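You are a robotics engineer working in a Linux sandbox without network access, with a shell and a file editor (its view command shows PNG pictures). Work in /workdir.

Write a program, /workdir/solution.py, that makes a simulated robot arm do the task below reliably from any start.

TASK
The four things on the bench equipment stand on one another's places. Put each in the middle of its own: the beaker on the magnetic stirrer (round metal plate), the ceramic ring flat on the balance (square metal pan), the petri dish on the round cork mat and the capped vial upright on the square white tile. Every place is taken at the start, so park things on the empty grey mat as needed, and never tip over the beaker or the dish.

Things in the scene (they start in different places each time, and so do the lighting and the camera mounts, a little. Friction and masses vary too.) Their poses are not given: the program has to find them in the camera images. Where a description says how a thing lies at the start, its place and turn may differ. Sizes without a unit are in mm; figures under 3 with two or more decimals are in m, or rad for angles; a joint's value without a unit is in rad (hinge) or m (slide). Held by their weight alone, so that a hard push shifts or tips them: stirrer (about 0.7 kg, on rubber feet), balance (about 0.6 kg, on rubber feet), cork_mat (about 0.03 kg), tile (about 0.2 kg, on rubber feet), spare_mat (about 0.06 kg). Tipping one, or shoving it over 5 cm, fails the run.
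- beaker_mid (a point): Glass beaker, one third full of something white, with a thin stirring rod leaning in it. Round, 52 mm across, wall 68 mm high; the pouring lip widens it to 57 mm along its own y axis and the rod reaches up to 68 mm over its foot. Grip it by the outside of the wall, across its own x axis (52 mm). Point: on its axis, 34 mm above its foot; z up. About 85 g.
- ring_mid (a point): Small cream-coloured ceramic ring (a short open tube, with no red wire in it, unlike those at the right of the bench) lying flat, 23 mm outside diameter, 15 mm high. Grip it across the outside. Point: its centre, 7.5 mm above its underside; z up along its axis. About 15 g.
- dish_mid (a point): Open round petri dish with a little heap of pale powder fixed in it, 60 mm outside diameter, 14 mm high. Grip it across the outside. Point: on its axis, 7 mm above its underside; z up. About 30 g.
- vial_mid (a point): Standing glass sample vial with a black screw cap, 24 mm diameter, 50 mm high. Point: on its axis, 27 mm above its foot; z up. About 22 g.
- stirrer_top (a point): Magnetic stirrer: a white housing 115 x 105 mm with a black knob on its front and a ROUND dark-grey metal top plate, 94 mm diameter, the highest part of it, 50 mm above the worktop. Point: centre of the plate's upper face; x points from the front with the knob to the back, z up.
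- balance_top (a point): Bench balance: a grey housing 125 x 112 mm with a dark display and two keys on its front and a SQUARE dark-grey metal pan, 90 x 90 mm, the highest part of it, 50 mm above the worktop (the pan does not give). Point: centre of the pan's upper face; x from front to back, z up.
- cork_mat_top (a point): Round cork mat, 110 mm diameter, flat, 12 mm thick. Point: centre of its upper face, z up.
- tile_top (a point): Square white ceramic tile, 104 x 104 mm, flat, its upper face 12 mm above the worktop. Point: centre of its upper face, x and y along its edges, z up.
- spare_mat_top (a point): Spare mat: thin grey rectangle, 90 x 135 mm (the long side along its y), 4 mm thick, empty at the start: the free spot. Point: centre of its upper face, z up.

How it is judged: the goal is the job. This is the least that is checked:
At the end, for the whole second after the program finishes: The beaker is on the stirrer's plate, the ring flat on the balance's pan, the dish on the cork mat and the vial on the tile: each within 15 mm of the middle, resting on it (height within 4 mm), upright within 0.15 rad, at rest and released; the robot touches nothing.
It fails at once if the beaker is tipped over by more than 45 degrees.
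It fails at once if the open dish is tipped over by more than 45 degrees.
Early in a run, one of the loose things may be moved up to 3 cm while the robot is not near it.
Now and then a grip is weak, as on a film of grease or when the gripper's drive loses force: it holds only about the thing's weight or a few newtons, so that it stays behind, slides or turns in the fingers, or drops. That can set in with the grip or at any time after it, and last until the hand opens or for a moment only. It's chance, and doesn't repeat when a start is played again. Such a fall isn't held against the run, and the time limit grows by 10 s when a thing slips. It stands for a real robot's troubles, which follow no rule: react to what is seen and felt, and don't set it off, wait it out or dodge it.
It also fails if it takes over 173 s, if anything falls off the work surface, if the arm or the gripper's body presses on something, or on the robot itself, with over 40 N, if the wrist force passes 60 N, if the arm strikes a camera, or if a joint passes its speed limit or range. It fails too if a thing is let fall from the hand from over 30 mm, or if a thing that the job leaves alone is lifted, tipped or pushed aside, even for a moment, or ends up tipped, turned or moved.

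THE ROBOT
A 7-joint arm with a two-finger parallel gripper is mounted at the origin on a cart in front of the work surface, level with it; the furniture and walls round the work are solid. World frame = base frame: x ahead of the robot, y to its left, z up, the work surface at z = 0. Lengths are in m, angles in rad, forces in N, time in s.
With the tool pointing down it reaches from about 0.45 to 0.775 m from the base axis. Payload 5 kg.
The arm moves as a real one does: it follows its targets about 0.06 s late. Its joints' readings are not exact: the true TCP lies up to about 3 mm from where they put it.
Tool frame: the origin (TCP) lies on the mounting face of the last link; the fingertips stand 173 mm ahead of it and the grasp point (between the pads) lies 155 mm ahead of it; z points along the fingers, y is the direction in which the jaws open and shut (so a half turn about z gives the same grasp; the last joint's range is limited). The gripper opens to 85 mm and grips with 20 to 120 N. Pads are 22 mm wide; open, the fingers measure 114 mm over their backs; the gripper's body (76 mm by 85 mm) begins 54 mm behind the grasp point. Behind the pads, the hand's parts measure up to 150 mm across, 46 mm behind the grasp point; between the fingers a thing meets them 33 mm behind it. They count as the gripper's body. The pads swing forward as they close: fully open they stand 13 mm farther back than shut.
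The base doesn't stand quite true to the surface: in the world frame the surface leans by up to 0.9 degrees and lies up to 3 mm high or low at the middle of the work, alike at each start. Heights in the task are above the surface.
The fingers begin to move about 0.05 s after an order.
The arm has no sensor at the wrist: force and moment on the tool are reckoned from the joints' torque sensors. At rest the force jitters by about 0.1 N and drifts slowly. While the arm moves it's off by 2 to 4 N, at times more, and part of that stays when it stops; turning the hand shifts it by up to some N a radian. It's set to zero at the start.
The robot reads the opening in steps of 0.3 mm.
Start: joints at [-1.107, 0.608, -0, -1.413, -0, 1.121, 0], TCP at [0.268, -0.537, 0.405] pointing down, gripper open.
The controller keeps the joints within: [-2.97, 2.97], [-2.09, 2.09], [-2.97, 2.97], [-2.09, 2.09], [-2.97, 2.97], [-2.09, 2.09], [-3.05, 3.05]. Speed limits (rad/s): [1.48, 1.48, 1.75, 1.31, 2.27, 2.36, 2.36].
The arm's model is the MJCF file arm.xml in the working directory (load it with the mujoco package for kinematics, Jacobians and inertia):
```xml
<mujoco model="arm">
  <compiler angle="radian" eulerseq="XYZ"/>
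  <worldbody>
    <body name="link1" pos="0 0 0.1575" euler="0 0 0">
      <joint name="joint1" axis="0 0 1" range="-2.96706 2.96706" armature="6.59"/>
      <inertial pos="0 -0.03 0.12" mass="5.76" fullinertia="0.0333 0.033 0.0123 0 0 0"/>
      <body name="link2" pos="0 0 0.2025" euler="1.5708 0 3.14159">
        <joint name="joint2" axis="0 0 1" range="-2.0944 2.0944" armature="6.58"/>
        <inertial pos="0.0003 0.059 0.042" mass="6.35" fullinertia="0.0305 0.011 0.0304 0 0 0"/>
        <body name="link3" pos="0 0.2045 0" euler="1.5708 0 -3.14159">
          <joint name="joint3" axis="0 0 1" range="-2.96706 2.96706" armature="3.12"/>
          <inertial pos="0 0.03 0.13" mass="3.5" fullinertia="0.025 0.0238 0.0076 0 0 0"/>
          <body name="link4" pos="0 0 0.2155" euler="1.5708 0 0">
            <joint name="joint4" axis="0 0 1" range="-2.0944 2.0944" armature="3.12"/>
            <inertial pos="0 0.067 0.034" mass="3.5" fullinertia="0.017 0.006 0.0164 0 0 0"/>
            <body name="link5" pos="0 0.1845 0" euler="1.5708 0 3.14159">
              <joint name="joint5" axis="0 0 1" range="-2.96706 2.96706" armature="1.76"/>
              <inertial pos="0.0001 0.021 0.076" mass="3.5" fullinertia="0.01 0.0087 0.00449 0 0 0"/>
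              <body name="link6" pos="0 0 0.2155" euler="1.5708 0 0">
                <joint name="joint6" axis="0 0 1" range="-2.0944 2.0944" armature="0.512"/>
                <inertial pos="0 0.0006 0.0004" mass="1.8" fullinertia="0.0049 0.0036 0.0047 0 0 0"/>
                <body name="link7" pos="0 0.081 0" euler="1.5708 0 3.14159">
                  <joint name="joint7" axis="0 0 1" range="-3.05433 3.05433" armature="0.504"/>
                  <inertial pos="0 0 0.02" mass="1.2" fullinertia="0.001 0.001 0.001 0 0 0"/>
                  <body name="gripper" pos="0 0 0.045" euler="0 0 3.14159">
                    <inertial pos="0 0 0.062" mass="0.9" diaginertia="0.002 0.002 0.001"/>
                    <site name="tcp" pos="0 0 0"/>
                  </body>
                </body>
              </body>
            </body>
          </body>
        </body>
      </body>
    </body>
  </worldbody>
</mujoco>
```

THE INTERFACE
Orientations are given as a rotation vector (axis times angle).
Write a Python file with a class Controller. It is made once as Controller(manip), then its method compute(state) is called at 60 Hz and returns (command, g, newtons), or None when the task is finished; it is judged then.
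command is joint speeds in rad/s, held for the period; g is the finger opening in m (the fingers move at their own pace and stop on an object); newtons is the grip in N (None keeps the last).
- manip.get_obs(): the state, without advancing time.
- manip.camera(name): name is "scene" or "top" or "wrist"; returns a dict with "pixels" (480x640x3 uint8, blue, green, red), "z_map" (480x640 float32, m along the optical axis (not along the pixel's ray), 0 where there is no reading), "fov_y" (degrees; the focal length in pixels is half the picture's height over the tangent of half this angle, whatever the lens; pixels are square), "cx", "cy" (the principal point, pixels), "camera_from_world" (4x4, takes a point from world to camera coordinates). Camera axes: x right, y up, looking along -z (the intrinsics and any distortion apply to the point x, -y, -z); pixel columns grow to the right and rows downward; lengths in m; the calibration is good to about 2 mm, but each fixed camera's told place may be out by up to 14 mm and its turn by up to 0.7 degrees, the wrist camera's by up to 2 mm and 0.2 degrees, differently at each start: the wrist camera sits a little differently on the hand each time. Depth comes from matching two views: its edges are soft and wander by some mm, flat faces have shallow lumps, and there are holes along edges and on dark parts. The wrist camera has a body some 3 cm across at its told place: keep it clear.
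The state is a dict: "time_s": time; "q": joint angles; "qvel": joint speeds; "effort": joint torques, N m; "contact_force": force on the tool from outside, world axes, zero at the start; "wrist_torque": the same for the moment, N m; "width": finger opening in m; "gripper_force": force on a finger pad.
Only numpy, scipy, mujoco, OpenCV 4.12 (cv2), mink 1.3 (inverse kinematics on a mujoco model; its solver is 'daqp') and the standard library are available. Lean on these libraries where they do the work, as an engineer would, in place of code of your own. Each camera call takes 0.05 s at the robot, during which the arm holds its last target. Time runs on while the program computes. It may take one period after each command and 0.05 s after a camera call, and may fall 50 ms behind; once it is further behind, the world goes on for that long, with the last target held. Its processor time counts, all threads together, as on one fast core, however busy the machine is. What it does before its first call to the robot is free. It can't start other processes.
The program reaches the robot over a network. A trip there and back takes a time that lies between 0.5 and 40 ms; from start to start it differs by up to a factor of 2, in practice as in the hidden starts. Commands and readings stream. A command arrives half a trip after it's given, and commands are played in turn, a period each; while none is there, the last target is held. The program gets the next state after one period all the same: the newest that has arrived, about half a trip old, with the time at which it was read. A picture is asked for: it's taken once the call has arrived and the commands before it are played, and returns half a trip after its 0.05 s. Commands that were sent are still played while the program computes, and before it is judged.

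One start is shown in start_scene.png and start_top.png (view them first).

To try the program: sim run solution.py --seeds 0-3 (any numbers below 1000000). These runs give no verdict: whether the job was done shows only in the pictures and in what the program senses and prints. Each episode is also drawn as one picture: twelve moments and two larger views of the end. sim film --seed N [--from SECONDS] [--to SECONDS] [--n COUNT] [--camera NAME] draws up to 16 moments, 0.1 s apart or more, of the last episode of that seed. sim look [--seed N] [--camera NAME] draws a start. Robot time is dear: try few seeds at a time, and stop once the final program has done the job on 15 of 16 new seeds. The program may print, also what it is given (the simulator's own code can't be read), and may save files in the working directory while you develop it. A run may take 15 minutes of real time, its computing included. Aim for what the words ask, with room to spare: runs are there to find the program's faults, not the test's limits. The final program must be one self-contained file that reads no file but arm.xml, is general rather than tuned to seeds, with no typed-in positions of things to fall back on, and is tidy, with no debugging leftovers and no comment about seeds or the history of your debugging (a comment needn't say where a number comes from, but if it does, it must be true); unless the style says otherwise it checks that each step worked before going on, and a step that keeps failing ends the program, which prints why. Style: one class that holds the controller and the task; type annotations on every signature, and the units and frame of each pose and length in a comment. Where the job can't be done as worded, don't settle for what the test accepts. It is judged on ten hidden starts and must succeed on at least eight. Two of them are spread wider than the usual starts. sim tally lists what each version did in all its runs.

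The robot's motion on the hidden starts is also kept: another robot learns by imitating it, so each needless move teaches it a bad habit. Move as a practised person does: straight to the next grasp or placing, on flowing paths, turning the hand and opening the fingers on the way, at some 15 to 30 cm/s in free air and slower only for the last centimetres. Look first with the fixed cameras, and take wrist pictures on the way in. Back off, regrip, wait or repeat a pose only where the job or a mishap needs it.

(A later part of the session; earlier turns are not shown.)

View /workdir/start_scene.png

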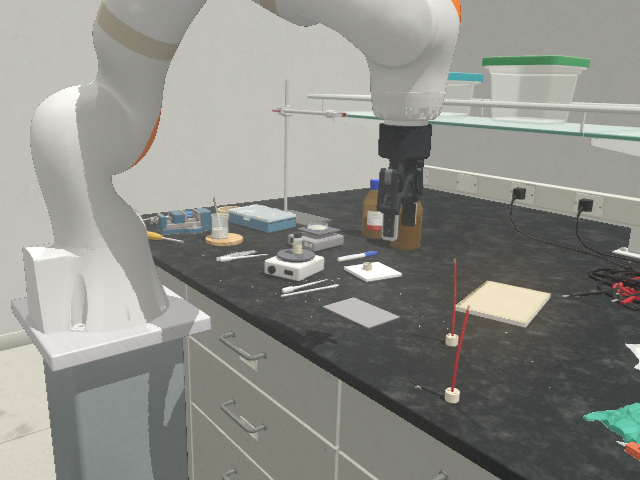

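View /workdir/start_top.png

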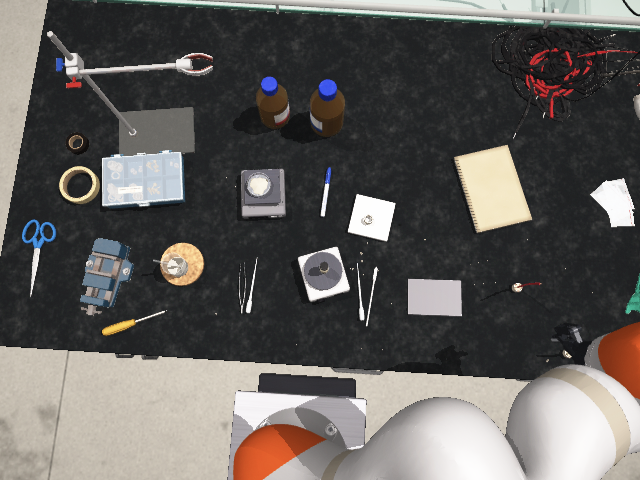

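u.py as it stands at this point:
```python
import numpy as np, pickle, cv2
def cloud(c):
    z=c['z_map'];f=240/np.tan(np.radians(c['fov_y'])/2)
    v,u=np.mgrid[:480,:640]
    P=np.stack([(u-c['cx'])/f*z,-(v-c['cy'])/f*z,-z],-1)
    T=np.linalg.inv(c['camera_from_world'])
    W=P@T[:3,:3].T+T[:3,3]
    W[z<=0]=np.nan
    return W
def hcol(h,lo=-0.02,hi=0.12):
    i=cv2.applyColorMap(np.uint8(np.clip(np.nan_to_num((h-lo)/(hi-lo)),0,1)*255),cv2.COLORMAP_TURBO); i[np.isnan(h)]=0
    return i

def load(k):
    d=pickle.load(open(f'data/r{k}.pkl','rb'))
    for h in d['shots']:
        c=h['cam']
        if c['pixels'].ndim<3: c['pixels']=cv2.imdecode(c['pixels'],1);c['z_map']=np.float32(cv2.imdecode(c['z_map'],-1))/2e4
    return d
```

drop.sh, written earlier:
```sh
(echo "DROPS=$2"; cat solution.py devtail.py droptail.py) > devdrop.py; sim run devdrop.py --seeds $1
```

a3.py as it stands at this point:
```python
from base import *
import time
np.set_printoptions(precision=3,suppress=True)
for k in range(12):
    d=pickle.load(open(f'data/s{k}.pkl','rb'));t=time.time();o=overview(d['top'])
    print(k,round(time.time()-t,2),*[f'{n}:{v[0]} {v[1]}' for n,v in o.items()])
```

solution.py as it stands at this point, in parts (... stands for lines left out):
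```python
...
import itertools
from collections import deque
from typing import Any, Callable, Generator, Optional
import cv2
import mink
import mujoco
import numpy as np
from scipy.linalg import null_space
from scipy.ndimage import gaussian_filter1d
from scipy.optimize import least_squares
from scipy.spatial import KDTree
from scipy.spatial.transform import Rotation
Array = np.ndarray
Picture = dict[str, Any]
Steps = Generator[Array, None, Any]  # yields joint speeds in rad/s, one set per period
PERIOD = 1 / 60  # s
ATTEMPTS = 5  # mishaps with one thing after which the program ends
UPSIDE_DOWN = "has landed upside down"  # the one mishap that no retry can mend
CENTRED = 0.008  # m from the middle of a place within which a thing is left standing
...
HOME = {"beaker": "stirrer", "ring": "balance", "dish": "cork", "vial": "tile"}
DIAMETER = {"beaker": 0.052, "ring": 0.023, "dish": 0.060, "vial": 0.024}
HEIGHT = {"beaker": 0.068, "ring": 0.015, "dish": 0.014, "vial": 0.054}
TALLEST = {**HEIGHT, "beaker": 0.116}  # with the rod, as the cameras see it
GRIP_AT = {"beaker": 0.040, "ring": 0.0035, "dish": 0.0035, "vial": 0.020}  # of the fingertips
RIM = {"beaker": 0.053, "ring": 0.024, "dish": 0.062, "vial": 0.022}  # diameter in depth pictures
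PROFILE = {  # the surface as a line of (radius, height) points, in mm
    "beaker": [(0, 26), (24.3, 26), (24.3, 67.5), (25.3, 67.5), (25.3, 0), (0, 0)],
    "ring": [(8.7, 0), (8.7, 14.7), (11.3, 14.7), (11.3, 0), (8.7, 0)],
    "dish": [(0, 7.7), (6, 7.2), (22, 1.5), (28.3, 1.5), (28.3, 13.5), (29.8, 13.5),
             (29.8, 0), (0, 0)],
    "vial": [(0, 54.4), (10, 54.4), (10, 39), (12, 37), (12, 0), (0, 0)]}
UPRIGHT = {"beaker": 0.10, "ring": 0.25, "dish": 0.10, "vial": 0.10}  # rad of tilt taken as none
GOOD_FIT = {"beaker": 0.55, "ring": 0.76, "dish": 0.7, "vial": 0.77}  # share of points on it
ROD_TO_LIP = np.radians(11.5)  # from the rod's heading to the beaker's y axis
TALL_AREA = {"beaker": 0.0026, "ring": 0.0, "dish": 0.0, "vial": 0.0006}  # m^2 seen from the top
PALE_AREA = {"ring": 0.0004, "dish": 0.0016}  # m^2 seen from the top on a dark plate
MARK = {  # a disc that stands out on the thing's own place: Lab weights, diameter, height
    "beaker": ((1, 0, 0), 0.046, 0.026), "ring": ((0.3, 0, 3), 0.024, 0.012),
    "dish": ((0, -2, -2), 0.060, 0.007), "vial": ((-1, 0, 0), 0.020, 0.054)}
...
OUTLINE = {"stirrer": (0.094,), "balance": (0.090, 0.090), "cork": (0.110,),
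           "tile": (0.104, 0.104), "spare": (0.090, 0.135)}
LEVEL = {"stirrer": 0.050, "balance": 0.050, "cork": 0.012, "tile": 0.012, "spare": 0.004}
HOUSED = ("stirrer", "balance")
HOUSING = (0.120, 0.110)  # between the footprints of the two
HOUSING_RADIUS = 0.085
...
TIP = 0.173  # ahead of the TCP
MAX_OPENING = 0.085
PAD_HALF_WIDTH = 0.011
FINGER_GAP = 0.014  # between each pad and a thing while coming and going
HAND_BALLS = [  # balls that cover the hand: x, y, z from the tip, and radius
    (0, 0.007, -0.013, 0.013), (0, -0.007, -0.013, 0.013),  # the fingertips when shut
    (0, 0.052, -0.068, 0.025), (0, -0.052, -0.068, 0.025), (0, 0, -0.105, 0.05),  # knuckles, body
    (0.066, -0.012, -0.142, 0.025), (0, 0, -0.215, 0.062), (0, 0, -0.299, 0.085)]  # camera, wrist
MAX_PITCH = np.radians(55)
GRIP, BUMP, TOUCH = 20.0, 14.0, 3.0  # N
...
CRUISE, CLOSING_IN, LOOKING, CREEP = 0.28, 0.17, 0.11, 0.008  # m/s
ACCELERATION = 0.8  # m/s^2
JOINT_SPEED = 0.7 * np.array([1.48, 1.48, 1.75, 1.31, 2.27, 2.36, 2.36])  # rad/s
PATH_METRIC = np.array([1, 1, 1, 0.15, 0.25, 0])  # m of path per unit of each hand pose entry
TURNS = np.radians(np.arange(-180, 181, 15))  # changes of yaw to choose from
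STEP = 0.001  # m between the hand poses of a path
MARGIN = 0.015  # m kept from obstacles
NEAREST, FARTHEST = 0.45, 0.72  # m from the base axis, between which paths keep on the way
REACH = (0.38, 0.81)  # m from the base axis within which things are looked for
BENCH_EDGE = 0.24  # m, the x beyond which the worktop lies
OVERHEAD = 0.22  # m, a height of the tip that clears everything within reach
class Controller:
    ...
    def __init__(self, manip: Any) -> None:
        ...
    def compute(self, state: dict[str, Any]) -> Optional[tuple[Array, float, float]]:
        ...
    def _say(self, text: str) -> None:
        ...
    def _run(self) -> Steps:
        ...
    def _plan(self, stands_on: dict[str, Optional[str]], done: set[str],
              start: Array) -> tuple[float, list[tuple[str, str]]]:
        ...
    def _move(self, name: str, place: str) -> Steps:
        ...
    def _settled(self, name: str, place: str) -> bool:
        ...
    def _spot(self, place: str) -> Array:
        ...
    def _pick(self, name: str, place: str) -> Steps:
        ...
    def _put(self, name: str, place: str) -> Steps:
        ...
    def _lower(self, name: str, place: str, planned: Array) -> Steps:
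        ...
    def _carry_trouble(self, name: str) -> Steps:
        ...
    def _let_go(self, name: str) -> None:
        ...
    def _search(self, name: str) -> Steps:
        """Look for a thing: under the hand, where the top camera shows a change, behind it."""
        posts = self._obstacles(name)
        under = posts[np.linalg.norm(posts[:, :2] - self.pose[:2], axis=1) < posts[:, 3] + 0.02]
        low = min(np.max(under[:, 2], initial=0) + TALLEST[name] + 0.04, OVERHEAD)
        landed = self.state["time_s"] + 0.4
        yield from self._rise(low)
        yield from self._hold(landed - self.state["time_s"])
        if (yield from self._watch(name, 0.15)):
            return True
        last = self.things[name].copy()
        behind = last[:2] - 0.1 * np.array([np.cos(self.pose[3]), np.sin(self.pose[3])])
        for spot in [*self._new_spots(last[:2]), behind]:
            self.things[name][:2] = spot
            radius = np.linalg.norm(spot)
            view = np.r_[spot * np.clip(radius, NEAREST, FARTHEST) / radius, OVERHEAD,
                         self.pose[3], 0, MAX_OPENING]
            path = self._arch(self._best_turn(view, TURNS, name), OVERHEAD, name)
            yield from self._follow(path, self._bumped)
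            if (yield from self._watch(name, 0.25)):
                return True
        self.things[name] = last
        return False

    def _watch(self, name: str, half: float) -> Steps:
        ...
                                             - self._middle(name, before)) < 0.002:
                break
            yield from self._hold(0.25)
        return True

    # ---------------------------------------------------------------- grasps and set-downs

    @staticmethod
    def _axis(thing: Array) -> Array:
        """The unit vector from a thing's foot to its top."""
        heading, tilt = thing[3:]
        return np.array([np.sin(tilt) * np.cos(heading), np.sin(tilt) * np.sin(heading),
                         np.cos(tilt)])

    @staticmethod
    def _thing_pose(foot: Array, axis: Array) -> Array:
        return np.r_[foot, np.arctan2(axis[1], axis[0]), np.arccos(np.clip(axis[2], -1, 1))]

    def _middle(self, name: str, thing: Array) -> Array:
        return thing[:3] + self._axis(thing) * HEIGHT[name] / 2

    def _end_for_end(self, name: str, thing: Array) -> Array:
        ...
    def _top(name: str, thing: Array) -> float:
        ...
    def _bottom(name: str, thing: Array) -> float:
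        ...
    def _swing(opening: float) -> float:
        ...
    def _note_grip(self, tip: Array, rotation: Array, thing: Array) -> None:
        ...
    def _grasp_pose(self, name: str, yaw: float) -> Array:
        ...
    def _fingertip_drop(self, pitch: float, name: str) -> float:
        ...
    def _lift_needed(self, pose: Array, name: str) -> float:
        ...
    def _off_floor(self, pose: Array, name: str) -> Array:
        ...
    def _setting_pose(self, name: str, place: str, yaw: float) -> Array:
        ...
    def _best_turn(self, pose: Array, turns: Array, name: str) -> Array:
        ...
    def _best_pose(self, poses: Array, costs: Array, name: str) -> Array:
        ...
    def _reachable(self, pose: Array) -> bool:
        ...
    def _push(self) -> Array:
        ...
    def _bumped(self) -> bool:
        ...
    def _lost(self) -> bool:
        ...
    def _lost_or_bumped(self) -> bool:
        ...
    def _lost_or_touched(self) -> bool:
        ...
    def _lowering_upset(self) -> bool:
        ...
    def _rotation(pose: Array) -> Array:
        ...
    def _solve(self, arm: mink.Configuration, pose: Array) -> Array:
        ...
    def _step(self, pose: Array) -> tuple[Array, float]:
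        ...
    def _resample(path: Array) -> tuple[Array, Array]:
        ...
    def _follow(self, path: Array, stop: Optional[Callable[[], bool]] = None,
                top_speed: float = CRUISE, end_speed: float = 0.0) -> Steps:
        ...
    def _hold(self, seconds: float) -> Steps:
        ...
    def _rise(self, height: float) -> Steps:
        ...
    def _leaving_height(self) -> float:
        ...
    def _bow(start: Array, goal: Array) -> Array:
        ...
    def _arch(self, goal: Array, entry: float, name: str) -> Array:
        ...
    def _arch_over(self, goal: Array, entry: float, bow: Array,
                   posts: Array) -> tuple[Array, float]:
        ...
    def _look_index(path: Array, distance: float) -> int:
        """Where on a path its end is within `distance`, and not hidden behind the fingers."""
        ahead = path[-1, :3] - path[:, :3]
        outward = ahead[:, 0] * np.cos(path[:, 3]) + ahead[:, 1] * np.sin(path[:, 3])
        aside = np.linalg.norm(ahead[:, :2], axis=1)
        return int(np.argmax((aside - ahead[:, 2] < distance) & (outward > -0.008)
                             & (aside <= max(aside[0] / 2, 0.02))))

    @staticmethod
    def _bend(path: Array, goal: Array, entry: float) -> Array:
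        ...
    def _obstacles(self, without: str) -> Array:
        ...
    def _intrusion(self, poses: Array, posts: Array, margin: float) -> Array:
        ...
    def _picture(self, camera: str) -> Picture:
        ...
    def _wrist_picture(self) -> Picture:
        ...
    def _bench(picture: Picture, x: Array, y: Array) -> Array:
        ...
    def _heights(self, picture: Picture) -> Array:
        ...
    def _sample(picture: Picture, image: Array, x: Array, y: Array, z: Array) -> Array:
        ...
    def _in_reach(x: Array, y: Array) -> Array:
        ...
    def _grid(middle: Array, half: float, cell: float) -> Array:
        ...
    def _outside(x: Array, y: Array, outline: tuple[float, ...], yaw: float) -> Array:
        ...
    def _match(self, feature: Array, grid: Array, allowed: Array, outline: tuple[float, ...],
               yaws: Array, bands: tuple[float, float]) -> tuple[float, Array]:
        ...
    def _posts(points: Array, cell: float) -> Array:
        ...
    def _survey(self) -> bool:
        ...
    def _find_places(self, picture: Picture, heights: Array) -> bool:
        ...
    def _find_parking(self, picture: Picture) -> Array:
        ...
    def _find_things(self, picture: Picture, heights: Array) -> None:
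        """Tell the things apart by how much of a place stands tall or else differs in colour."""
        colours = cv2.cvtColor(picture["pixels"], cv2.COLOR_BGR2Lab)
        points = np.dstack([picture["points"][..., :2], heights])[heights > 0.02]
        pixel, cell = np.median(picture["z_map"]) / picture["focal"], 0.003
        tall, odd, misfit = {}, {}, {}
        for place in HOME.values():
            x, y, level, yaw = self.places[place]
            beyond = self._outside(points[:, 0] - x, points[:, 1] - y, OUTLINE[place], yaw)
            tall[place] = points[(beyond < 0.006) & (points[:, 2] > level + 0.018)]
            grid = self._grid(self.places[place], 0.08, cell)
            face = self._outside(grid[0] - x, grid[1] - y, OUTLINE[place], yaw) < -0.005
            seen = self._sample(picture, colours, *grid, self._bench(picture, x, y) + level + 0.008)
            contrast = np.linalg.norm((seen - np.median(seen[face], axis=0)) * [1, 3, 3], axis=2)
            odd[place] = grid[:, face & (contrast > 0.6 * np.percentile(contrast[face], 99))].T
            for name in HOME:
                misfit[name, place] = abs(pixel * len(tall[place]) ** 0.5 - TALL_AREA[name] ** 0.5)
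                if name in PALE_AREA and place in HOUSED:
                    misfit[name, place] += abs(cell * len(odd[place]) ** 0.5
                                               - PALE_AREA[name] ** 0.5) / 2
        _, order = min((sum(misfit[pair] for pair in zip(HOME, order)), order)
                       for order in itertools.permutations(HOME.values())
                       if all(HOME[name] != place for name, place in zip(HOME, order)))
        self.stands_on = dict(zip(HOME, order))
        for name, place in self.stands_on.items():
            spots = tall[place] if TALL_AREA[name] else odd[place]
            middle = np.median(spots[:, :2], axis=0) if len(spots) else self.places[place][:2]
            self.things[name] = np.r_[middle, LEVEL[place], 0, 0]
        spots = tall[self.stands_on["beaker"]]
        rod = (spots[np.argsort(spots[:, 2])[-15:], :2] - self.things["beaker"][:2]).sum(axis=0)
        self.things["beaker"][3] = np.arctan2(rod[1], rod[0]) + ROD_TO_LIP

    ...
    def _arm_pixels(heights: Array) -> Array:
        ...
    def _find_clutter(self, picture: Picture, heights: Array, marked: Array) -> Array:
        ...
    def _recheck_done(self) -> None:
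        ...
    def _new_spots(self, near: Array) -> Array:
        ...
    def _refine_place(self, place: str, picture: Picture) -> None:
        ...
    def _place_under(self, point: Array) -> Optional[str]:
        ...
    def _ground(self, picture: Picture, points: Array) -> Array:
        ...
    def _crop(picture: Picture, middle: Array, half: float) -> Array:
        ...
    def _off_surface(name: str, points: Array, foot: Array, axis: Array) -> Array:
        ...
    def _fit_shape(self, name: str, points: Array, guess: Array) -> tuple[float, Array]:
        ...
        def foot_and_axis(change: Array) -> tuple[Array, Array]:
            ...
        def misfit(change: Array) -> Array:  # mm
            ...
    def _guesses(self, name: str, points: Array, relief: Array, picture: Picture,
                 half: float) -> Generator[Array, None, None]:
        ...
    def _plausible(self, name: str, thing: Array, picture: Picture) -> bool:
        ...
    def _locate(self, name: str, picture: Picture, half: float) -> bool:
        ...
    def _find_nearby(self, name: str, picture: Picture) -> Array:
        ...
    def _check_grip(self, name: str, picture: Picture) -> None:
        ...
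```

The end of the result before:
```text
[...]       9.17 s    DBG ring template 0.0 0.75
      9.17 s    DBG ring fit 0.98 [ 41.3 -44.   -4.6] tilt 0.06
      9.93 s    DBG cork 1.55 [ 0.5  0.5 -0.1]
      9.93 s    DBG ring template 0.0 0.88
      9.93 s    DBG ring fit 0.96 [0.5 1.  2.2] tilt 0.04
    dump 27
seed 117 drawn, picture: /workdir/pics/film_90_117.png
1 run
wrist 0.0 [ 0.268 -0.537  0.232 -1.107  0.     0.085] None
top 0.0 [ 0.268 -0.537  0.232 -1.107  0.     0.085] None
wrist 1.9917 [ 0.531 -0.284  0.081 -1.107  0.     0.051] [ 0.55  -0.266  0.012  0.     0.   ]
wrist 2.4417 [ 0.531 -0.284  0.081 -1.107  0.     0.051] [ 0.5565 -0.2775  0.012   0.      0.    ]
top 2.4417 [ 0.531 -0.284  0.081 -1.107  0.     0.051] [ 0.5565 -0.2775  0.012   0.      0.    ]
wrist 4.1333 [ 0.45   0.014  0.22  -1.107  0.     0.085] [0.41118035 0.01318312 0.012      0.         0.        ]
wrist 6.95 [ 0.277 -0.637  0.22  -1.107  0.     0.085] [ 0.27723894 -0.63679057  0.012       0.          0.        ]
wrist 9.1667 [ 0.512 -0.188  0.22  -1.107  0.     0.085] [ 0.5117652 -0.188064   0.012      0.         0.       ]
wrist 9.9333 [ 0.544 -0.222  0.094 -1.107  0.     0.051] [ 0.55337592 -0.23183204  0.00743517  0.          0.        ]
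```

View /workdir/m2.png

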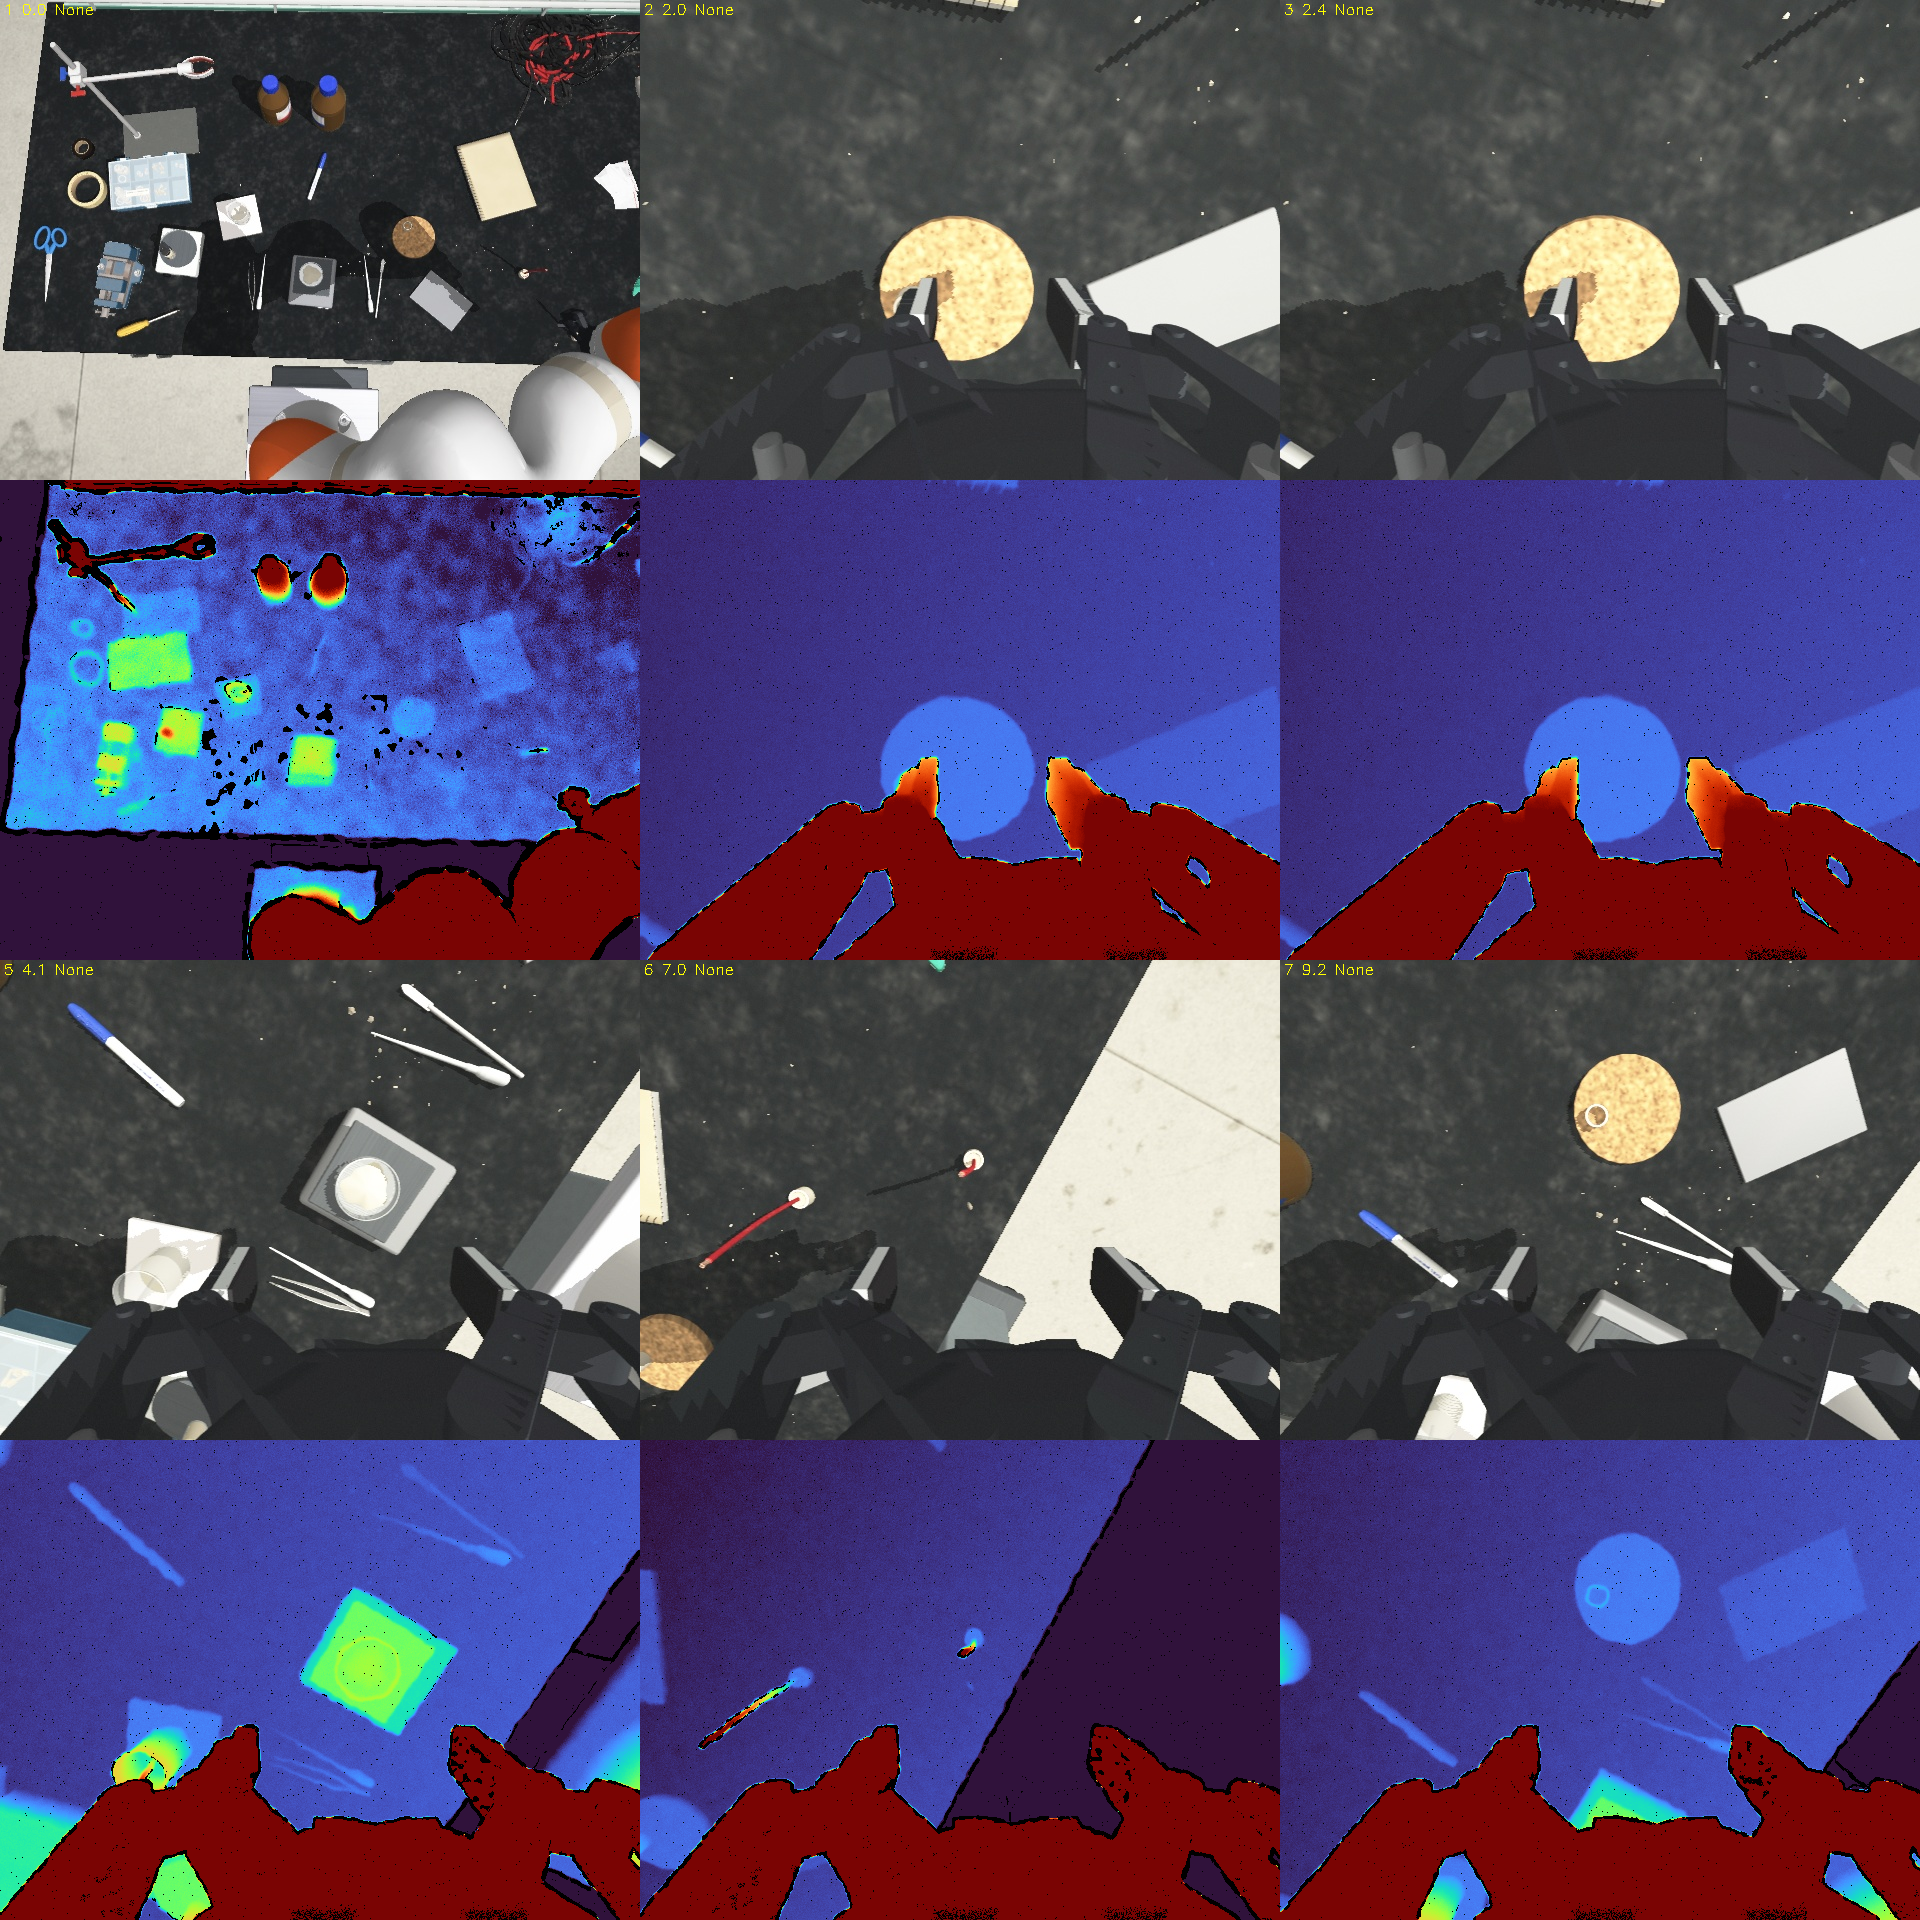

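```bash
cd /workdir && cat > b5.py <<'E'
from u import *
import solution as S,sys
class M:
    def camera(s,n): return s.d[n]
T=[];seen=set()
def views():
    for k in range(36): d=pickle.load(open(f'data/s{k}.pkl','rb'));yield f's{k}',d,d['st']['q']
    for k in list(range(17,28)):
        d=load(k);yield f'r{k}',{'wrist':d['shots'][0]['cam'],'top':d['shots'][1]['cam']},d['log'][0,1:8]
for tag,d,q in views():
    m=M();m.d=d;c=S.Controller(m);c.arm.update(q);c._survey();n=sys.argv[1];pl=c.stands_on[n];p=c.first_view
    x,y=c.places[pl][:2];g=c._grid(c.places[pl],.065,.0007);im=np.uint8(c._sample(p,p['pixels'],*g,c._bench(p,x,y)+S.LEVEL[pl]+.012)).copy()
    e=(c.things[n][:2]-[x,y]+.065)/.0007;cv2.drawMarker(im,(int(e[1]),int(e[0])),(0,0,255),0,10);cv2.putText(im,tag,(2,12),0,.45,(0,255,0));T.append(im[:185,:185])
while len(T)%10:T.append(T[0]*0)
cv2.imwrite('m.png',np.vstack([np.hstack(T[i:i+10]) for i in range(0,len(T),10)]))
E
python b5.py dish; cp m.png m0.png; python b5.py ring
```

View /workdir/m.png

View /workdir/m0.png

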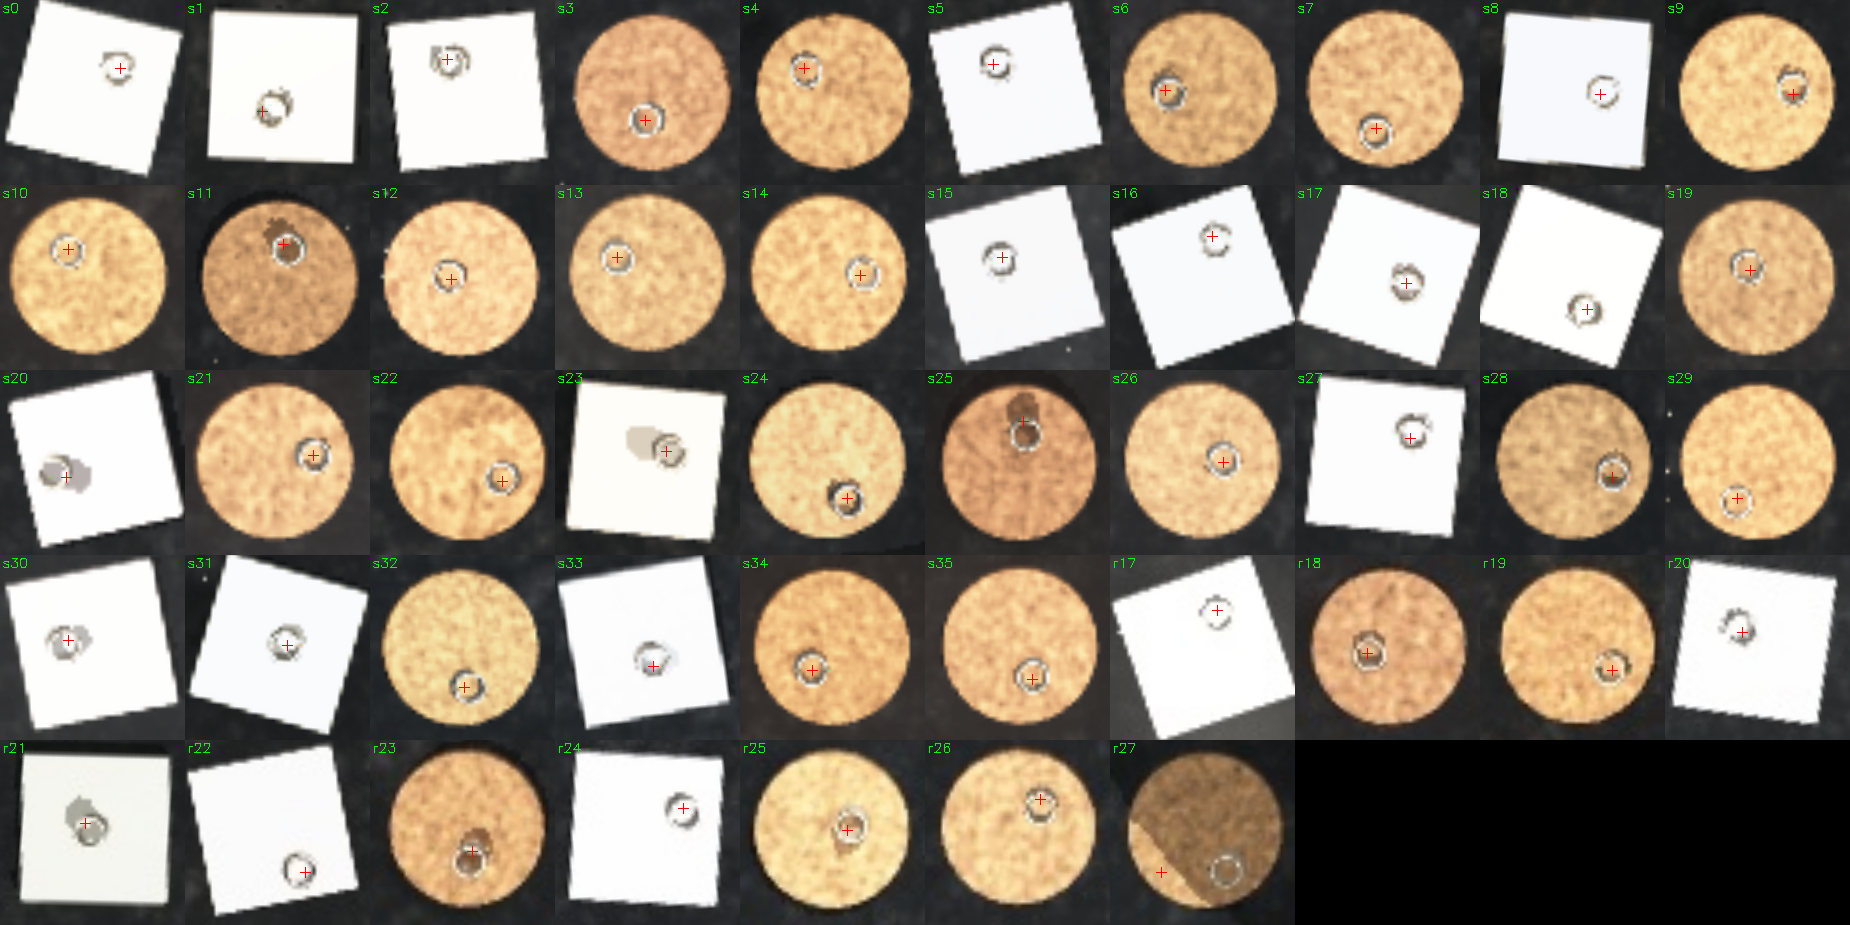

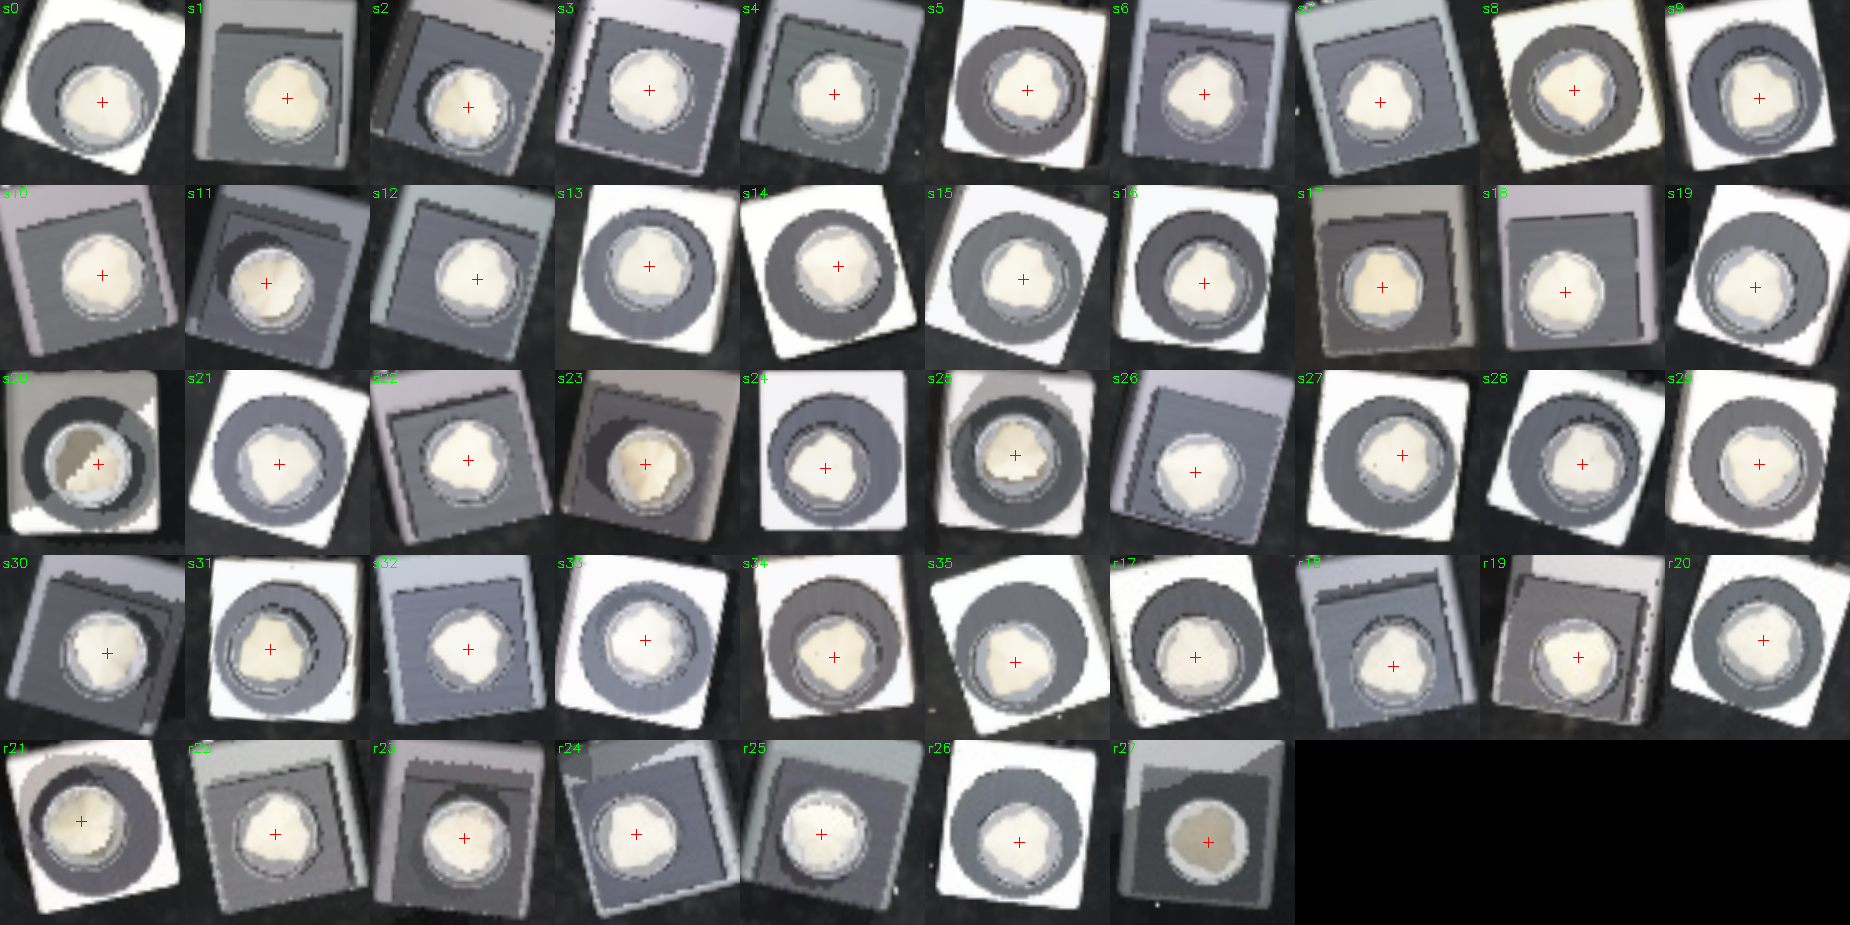

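```bash
cd /workdir && python - <<'E'
for f in ('solution.py','dbg.py'):
    s=open(f).read()
    def rep(a,b):
        global s
        assert s.count(a)==1,a
        s=s.replace(a,b)
    rep('''        spots = tall[self.stands_on["beaker"]]
''','''        self.things["ring"][:2] = self._find_ring(picture, colours)
        spots = tall[self.stands_on["beaker"]]
''')
    rep('''    @staticmethod
    def _arm_pixels(''','''    def _find_ring(self, picture: Picture, colours: Array) -> Array:
        """The ring's xy on its place, from its thin lines, which a shadow's edge does not have."""
        place = self.stands_on["ring"]
        x, y, level, yaw = self.places[place]
        grid = self._grid(self.places[place], 0.08, 0.002)
        lines = cv2.absdiff(colours, cv2.medianBlur(colours, 5)) @ np.float32([1, 3, 3])
        seen = self._sample(picture, lines, *grid,
                            self._bench(picture, x, y) + level + HEIGHT["ring"])
        beyond = self._outside(grid[0] - x, grid[1] - y, OUTLINE[place], yaw)
        return self._match(seen * (beyond < -0.006), grid, beyond < -0.012,
                           (DIAMETER["ring"] + 0.004,), np.zeros(1), (0.007, 0.006))[1][:2]

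    @staticmethod
    def _arm_pixels(''')
    rep('''        outward = ahead[:, 0] * np.cos(path[:, 3]) + ahead[:, 1] * np.sin(path[:, 3])
        aside = np.linalg.norm(ahead[:, :2], axis=1)
        return int(np.argmax((aside - ahead[:, 2] < distance) & (outward > -0.008)
                             & (aside <= max(aside[0] / 2, 0.02))))
''','''        outward = ahead[:, 0] * np.cos(path[:, 3]) + ahead[:, 1] * np.sin(path[:, 3])
        aside = np.linalg.norm(ahead[:, :2], axis=1)
        in_view = (outward > 0.005) | ((outward > -0.008) & (aside < 0.015))
        return int(np.argmax((aside - ahead[:, 2] < distance) & in_view
                             & (aside <= max(aside[0] / 2, 0.02))))
''')
    rep('''        for spot in [*self._new_spots(last[:2]), behind]:
''','''        spots = np.vstack([self._new_spots(last[:2]), behind])
        for spot in spots[np.argsort(np.linalg.norm(spots - last[:2], axis=1))]:
''')
    rep('"""Look for a thing: under the hand, where the top camera shows a change, behind it."""',
        '"""Look for a thing: under the hand, behind it and where the top camera shows a change."""')
    open(f,'w').write(s)
E
awk 'length>100' solution.py; python b5.py ring
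```

View /workdir/m.png

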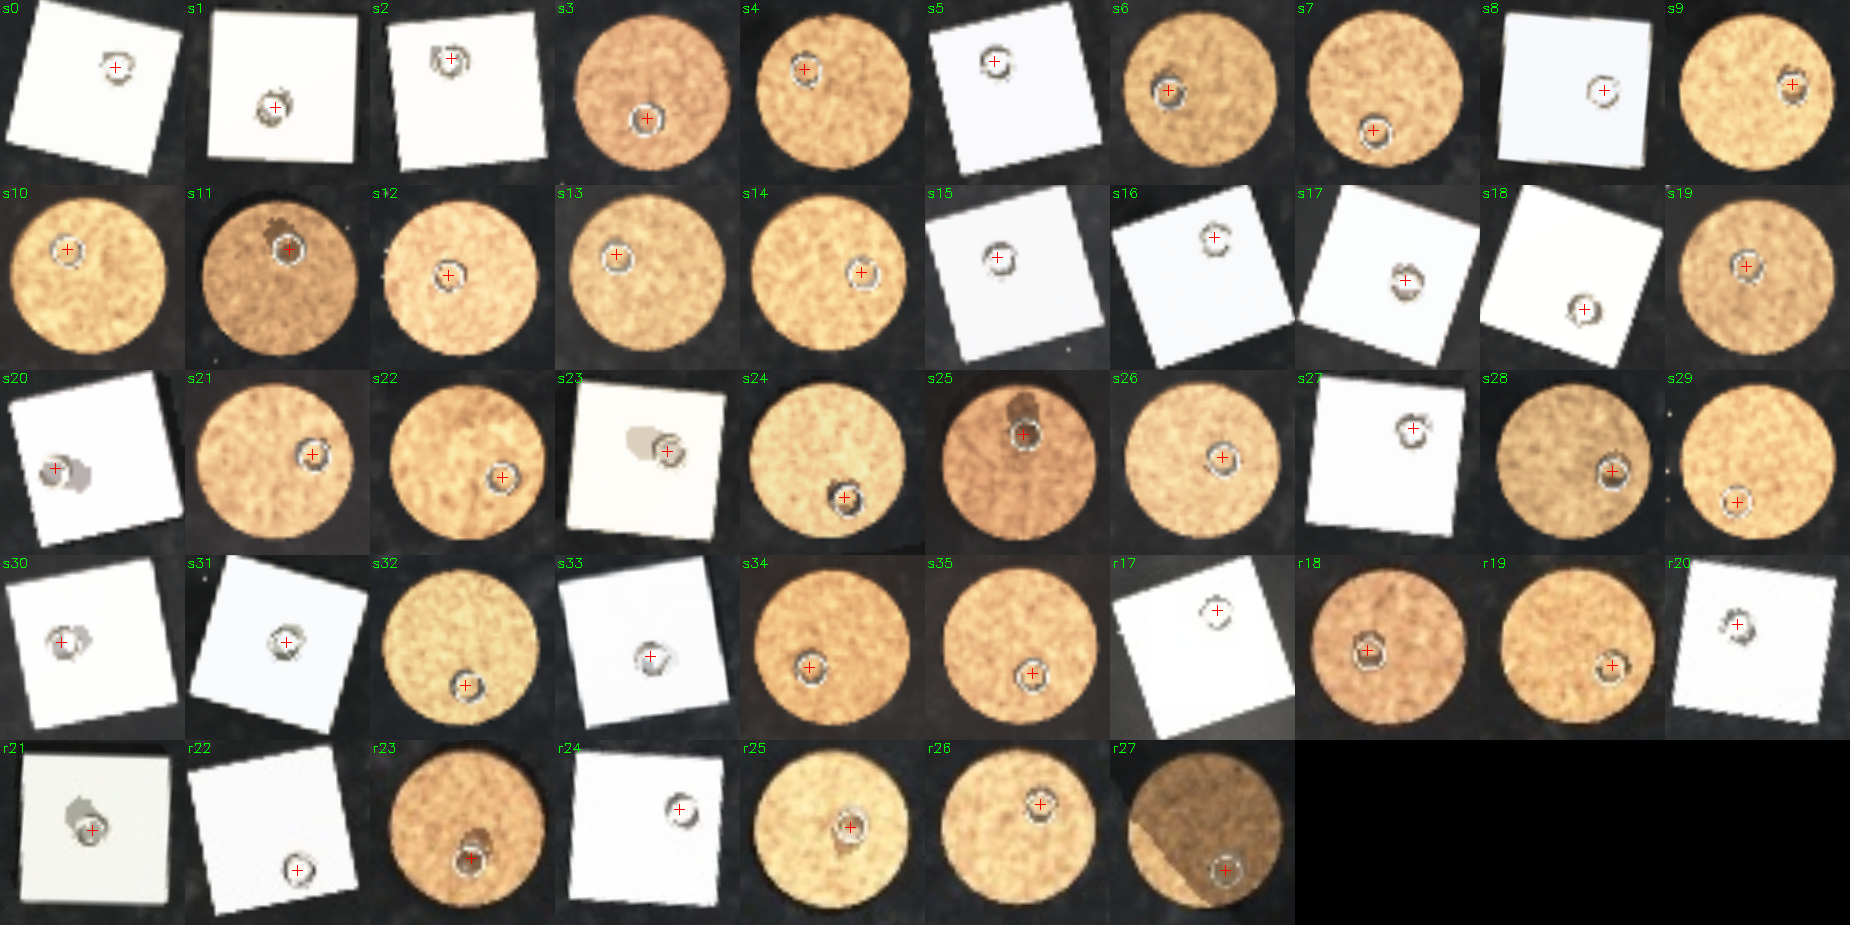

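```bash
cd /workdir && cat drop.sh droptail.py shifttail.py; cat solution.py shifttail.py > devshift.py; sim run devshift.py --seeds 117 | grep -v INJECT
```

```text
(echo "DROPS=$2"; cat solution.py devtail.py droptail.py) > devdrop.py; sim run devdrop.py --seeds $1

_Log = Controller
class Controller(_Log):
    todo = dict(DROPS)
    def compute(s, st):
        r=super().compute(st)
        if r is None: return r
        if not hasattr(s,'n'): s.n=0; s.open=0; s.todo=dict(DROPS)
        s.n = s.n+1 if s.held and st['gripper_force']>0 else (s.n if s.held else 0)
        if s.held in s.todo and s.n>=s.todo[s.held][0]*60:
            s.open=s.todo.pop(s.held)[1]; s.w=st['width']; s._say(f'INJECT {s.held} at {s.pose.round(3)}')
        if s.open:
            s.open-=1; return r[0], s.w+0.006, r[2]
        return r

_Log2 = Controller
class Controller(_Log2):
    def _pick(s, name, place):
        if not hasattr(s,'seen'): s.seen=set()
        if name not in s.seen:
            a=s.pose[3]+[0,0.6,-0.9,np.pi][len(s.seen)]; s.seen.add(name)
            s.things[name][:2]+=0.032*np.array([np.cos(a),np.sin(a)]); s._say('INJECT shift')
        return (yield from super()._pick(name, place))
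seed 117: ran (36.31 s, 0.26 s of it while the program computed)
  peaks (forces smoothed over 0.04 s; joint_speed as a share of its limit): {'wrist_N': 13.6, 'joint_speed': 0.49}
  printed:
      0.00 s  ring to spare
      4.88 s  dish to cork
      9.30 s  ring to balance
     13.29 s  beaker to spare
     20.32 s  vial to tile
     26.90 s  beaker to stirrer
     35.01 s  all four things stand on their own places
seed 117 drawn, picture: /workdir/pics/film_91_117.png
1 run
```

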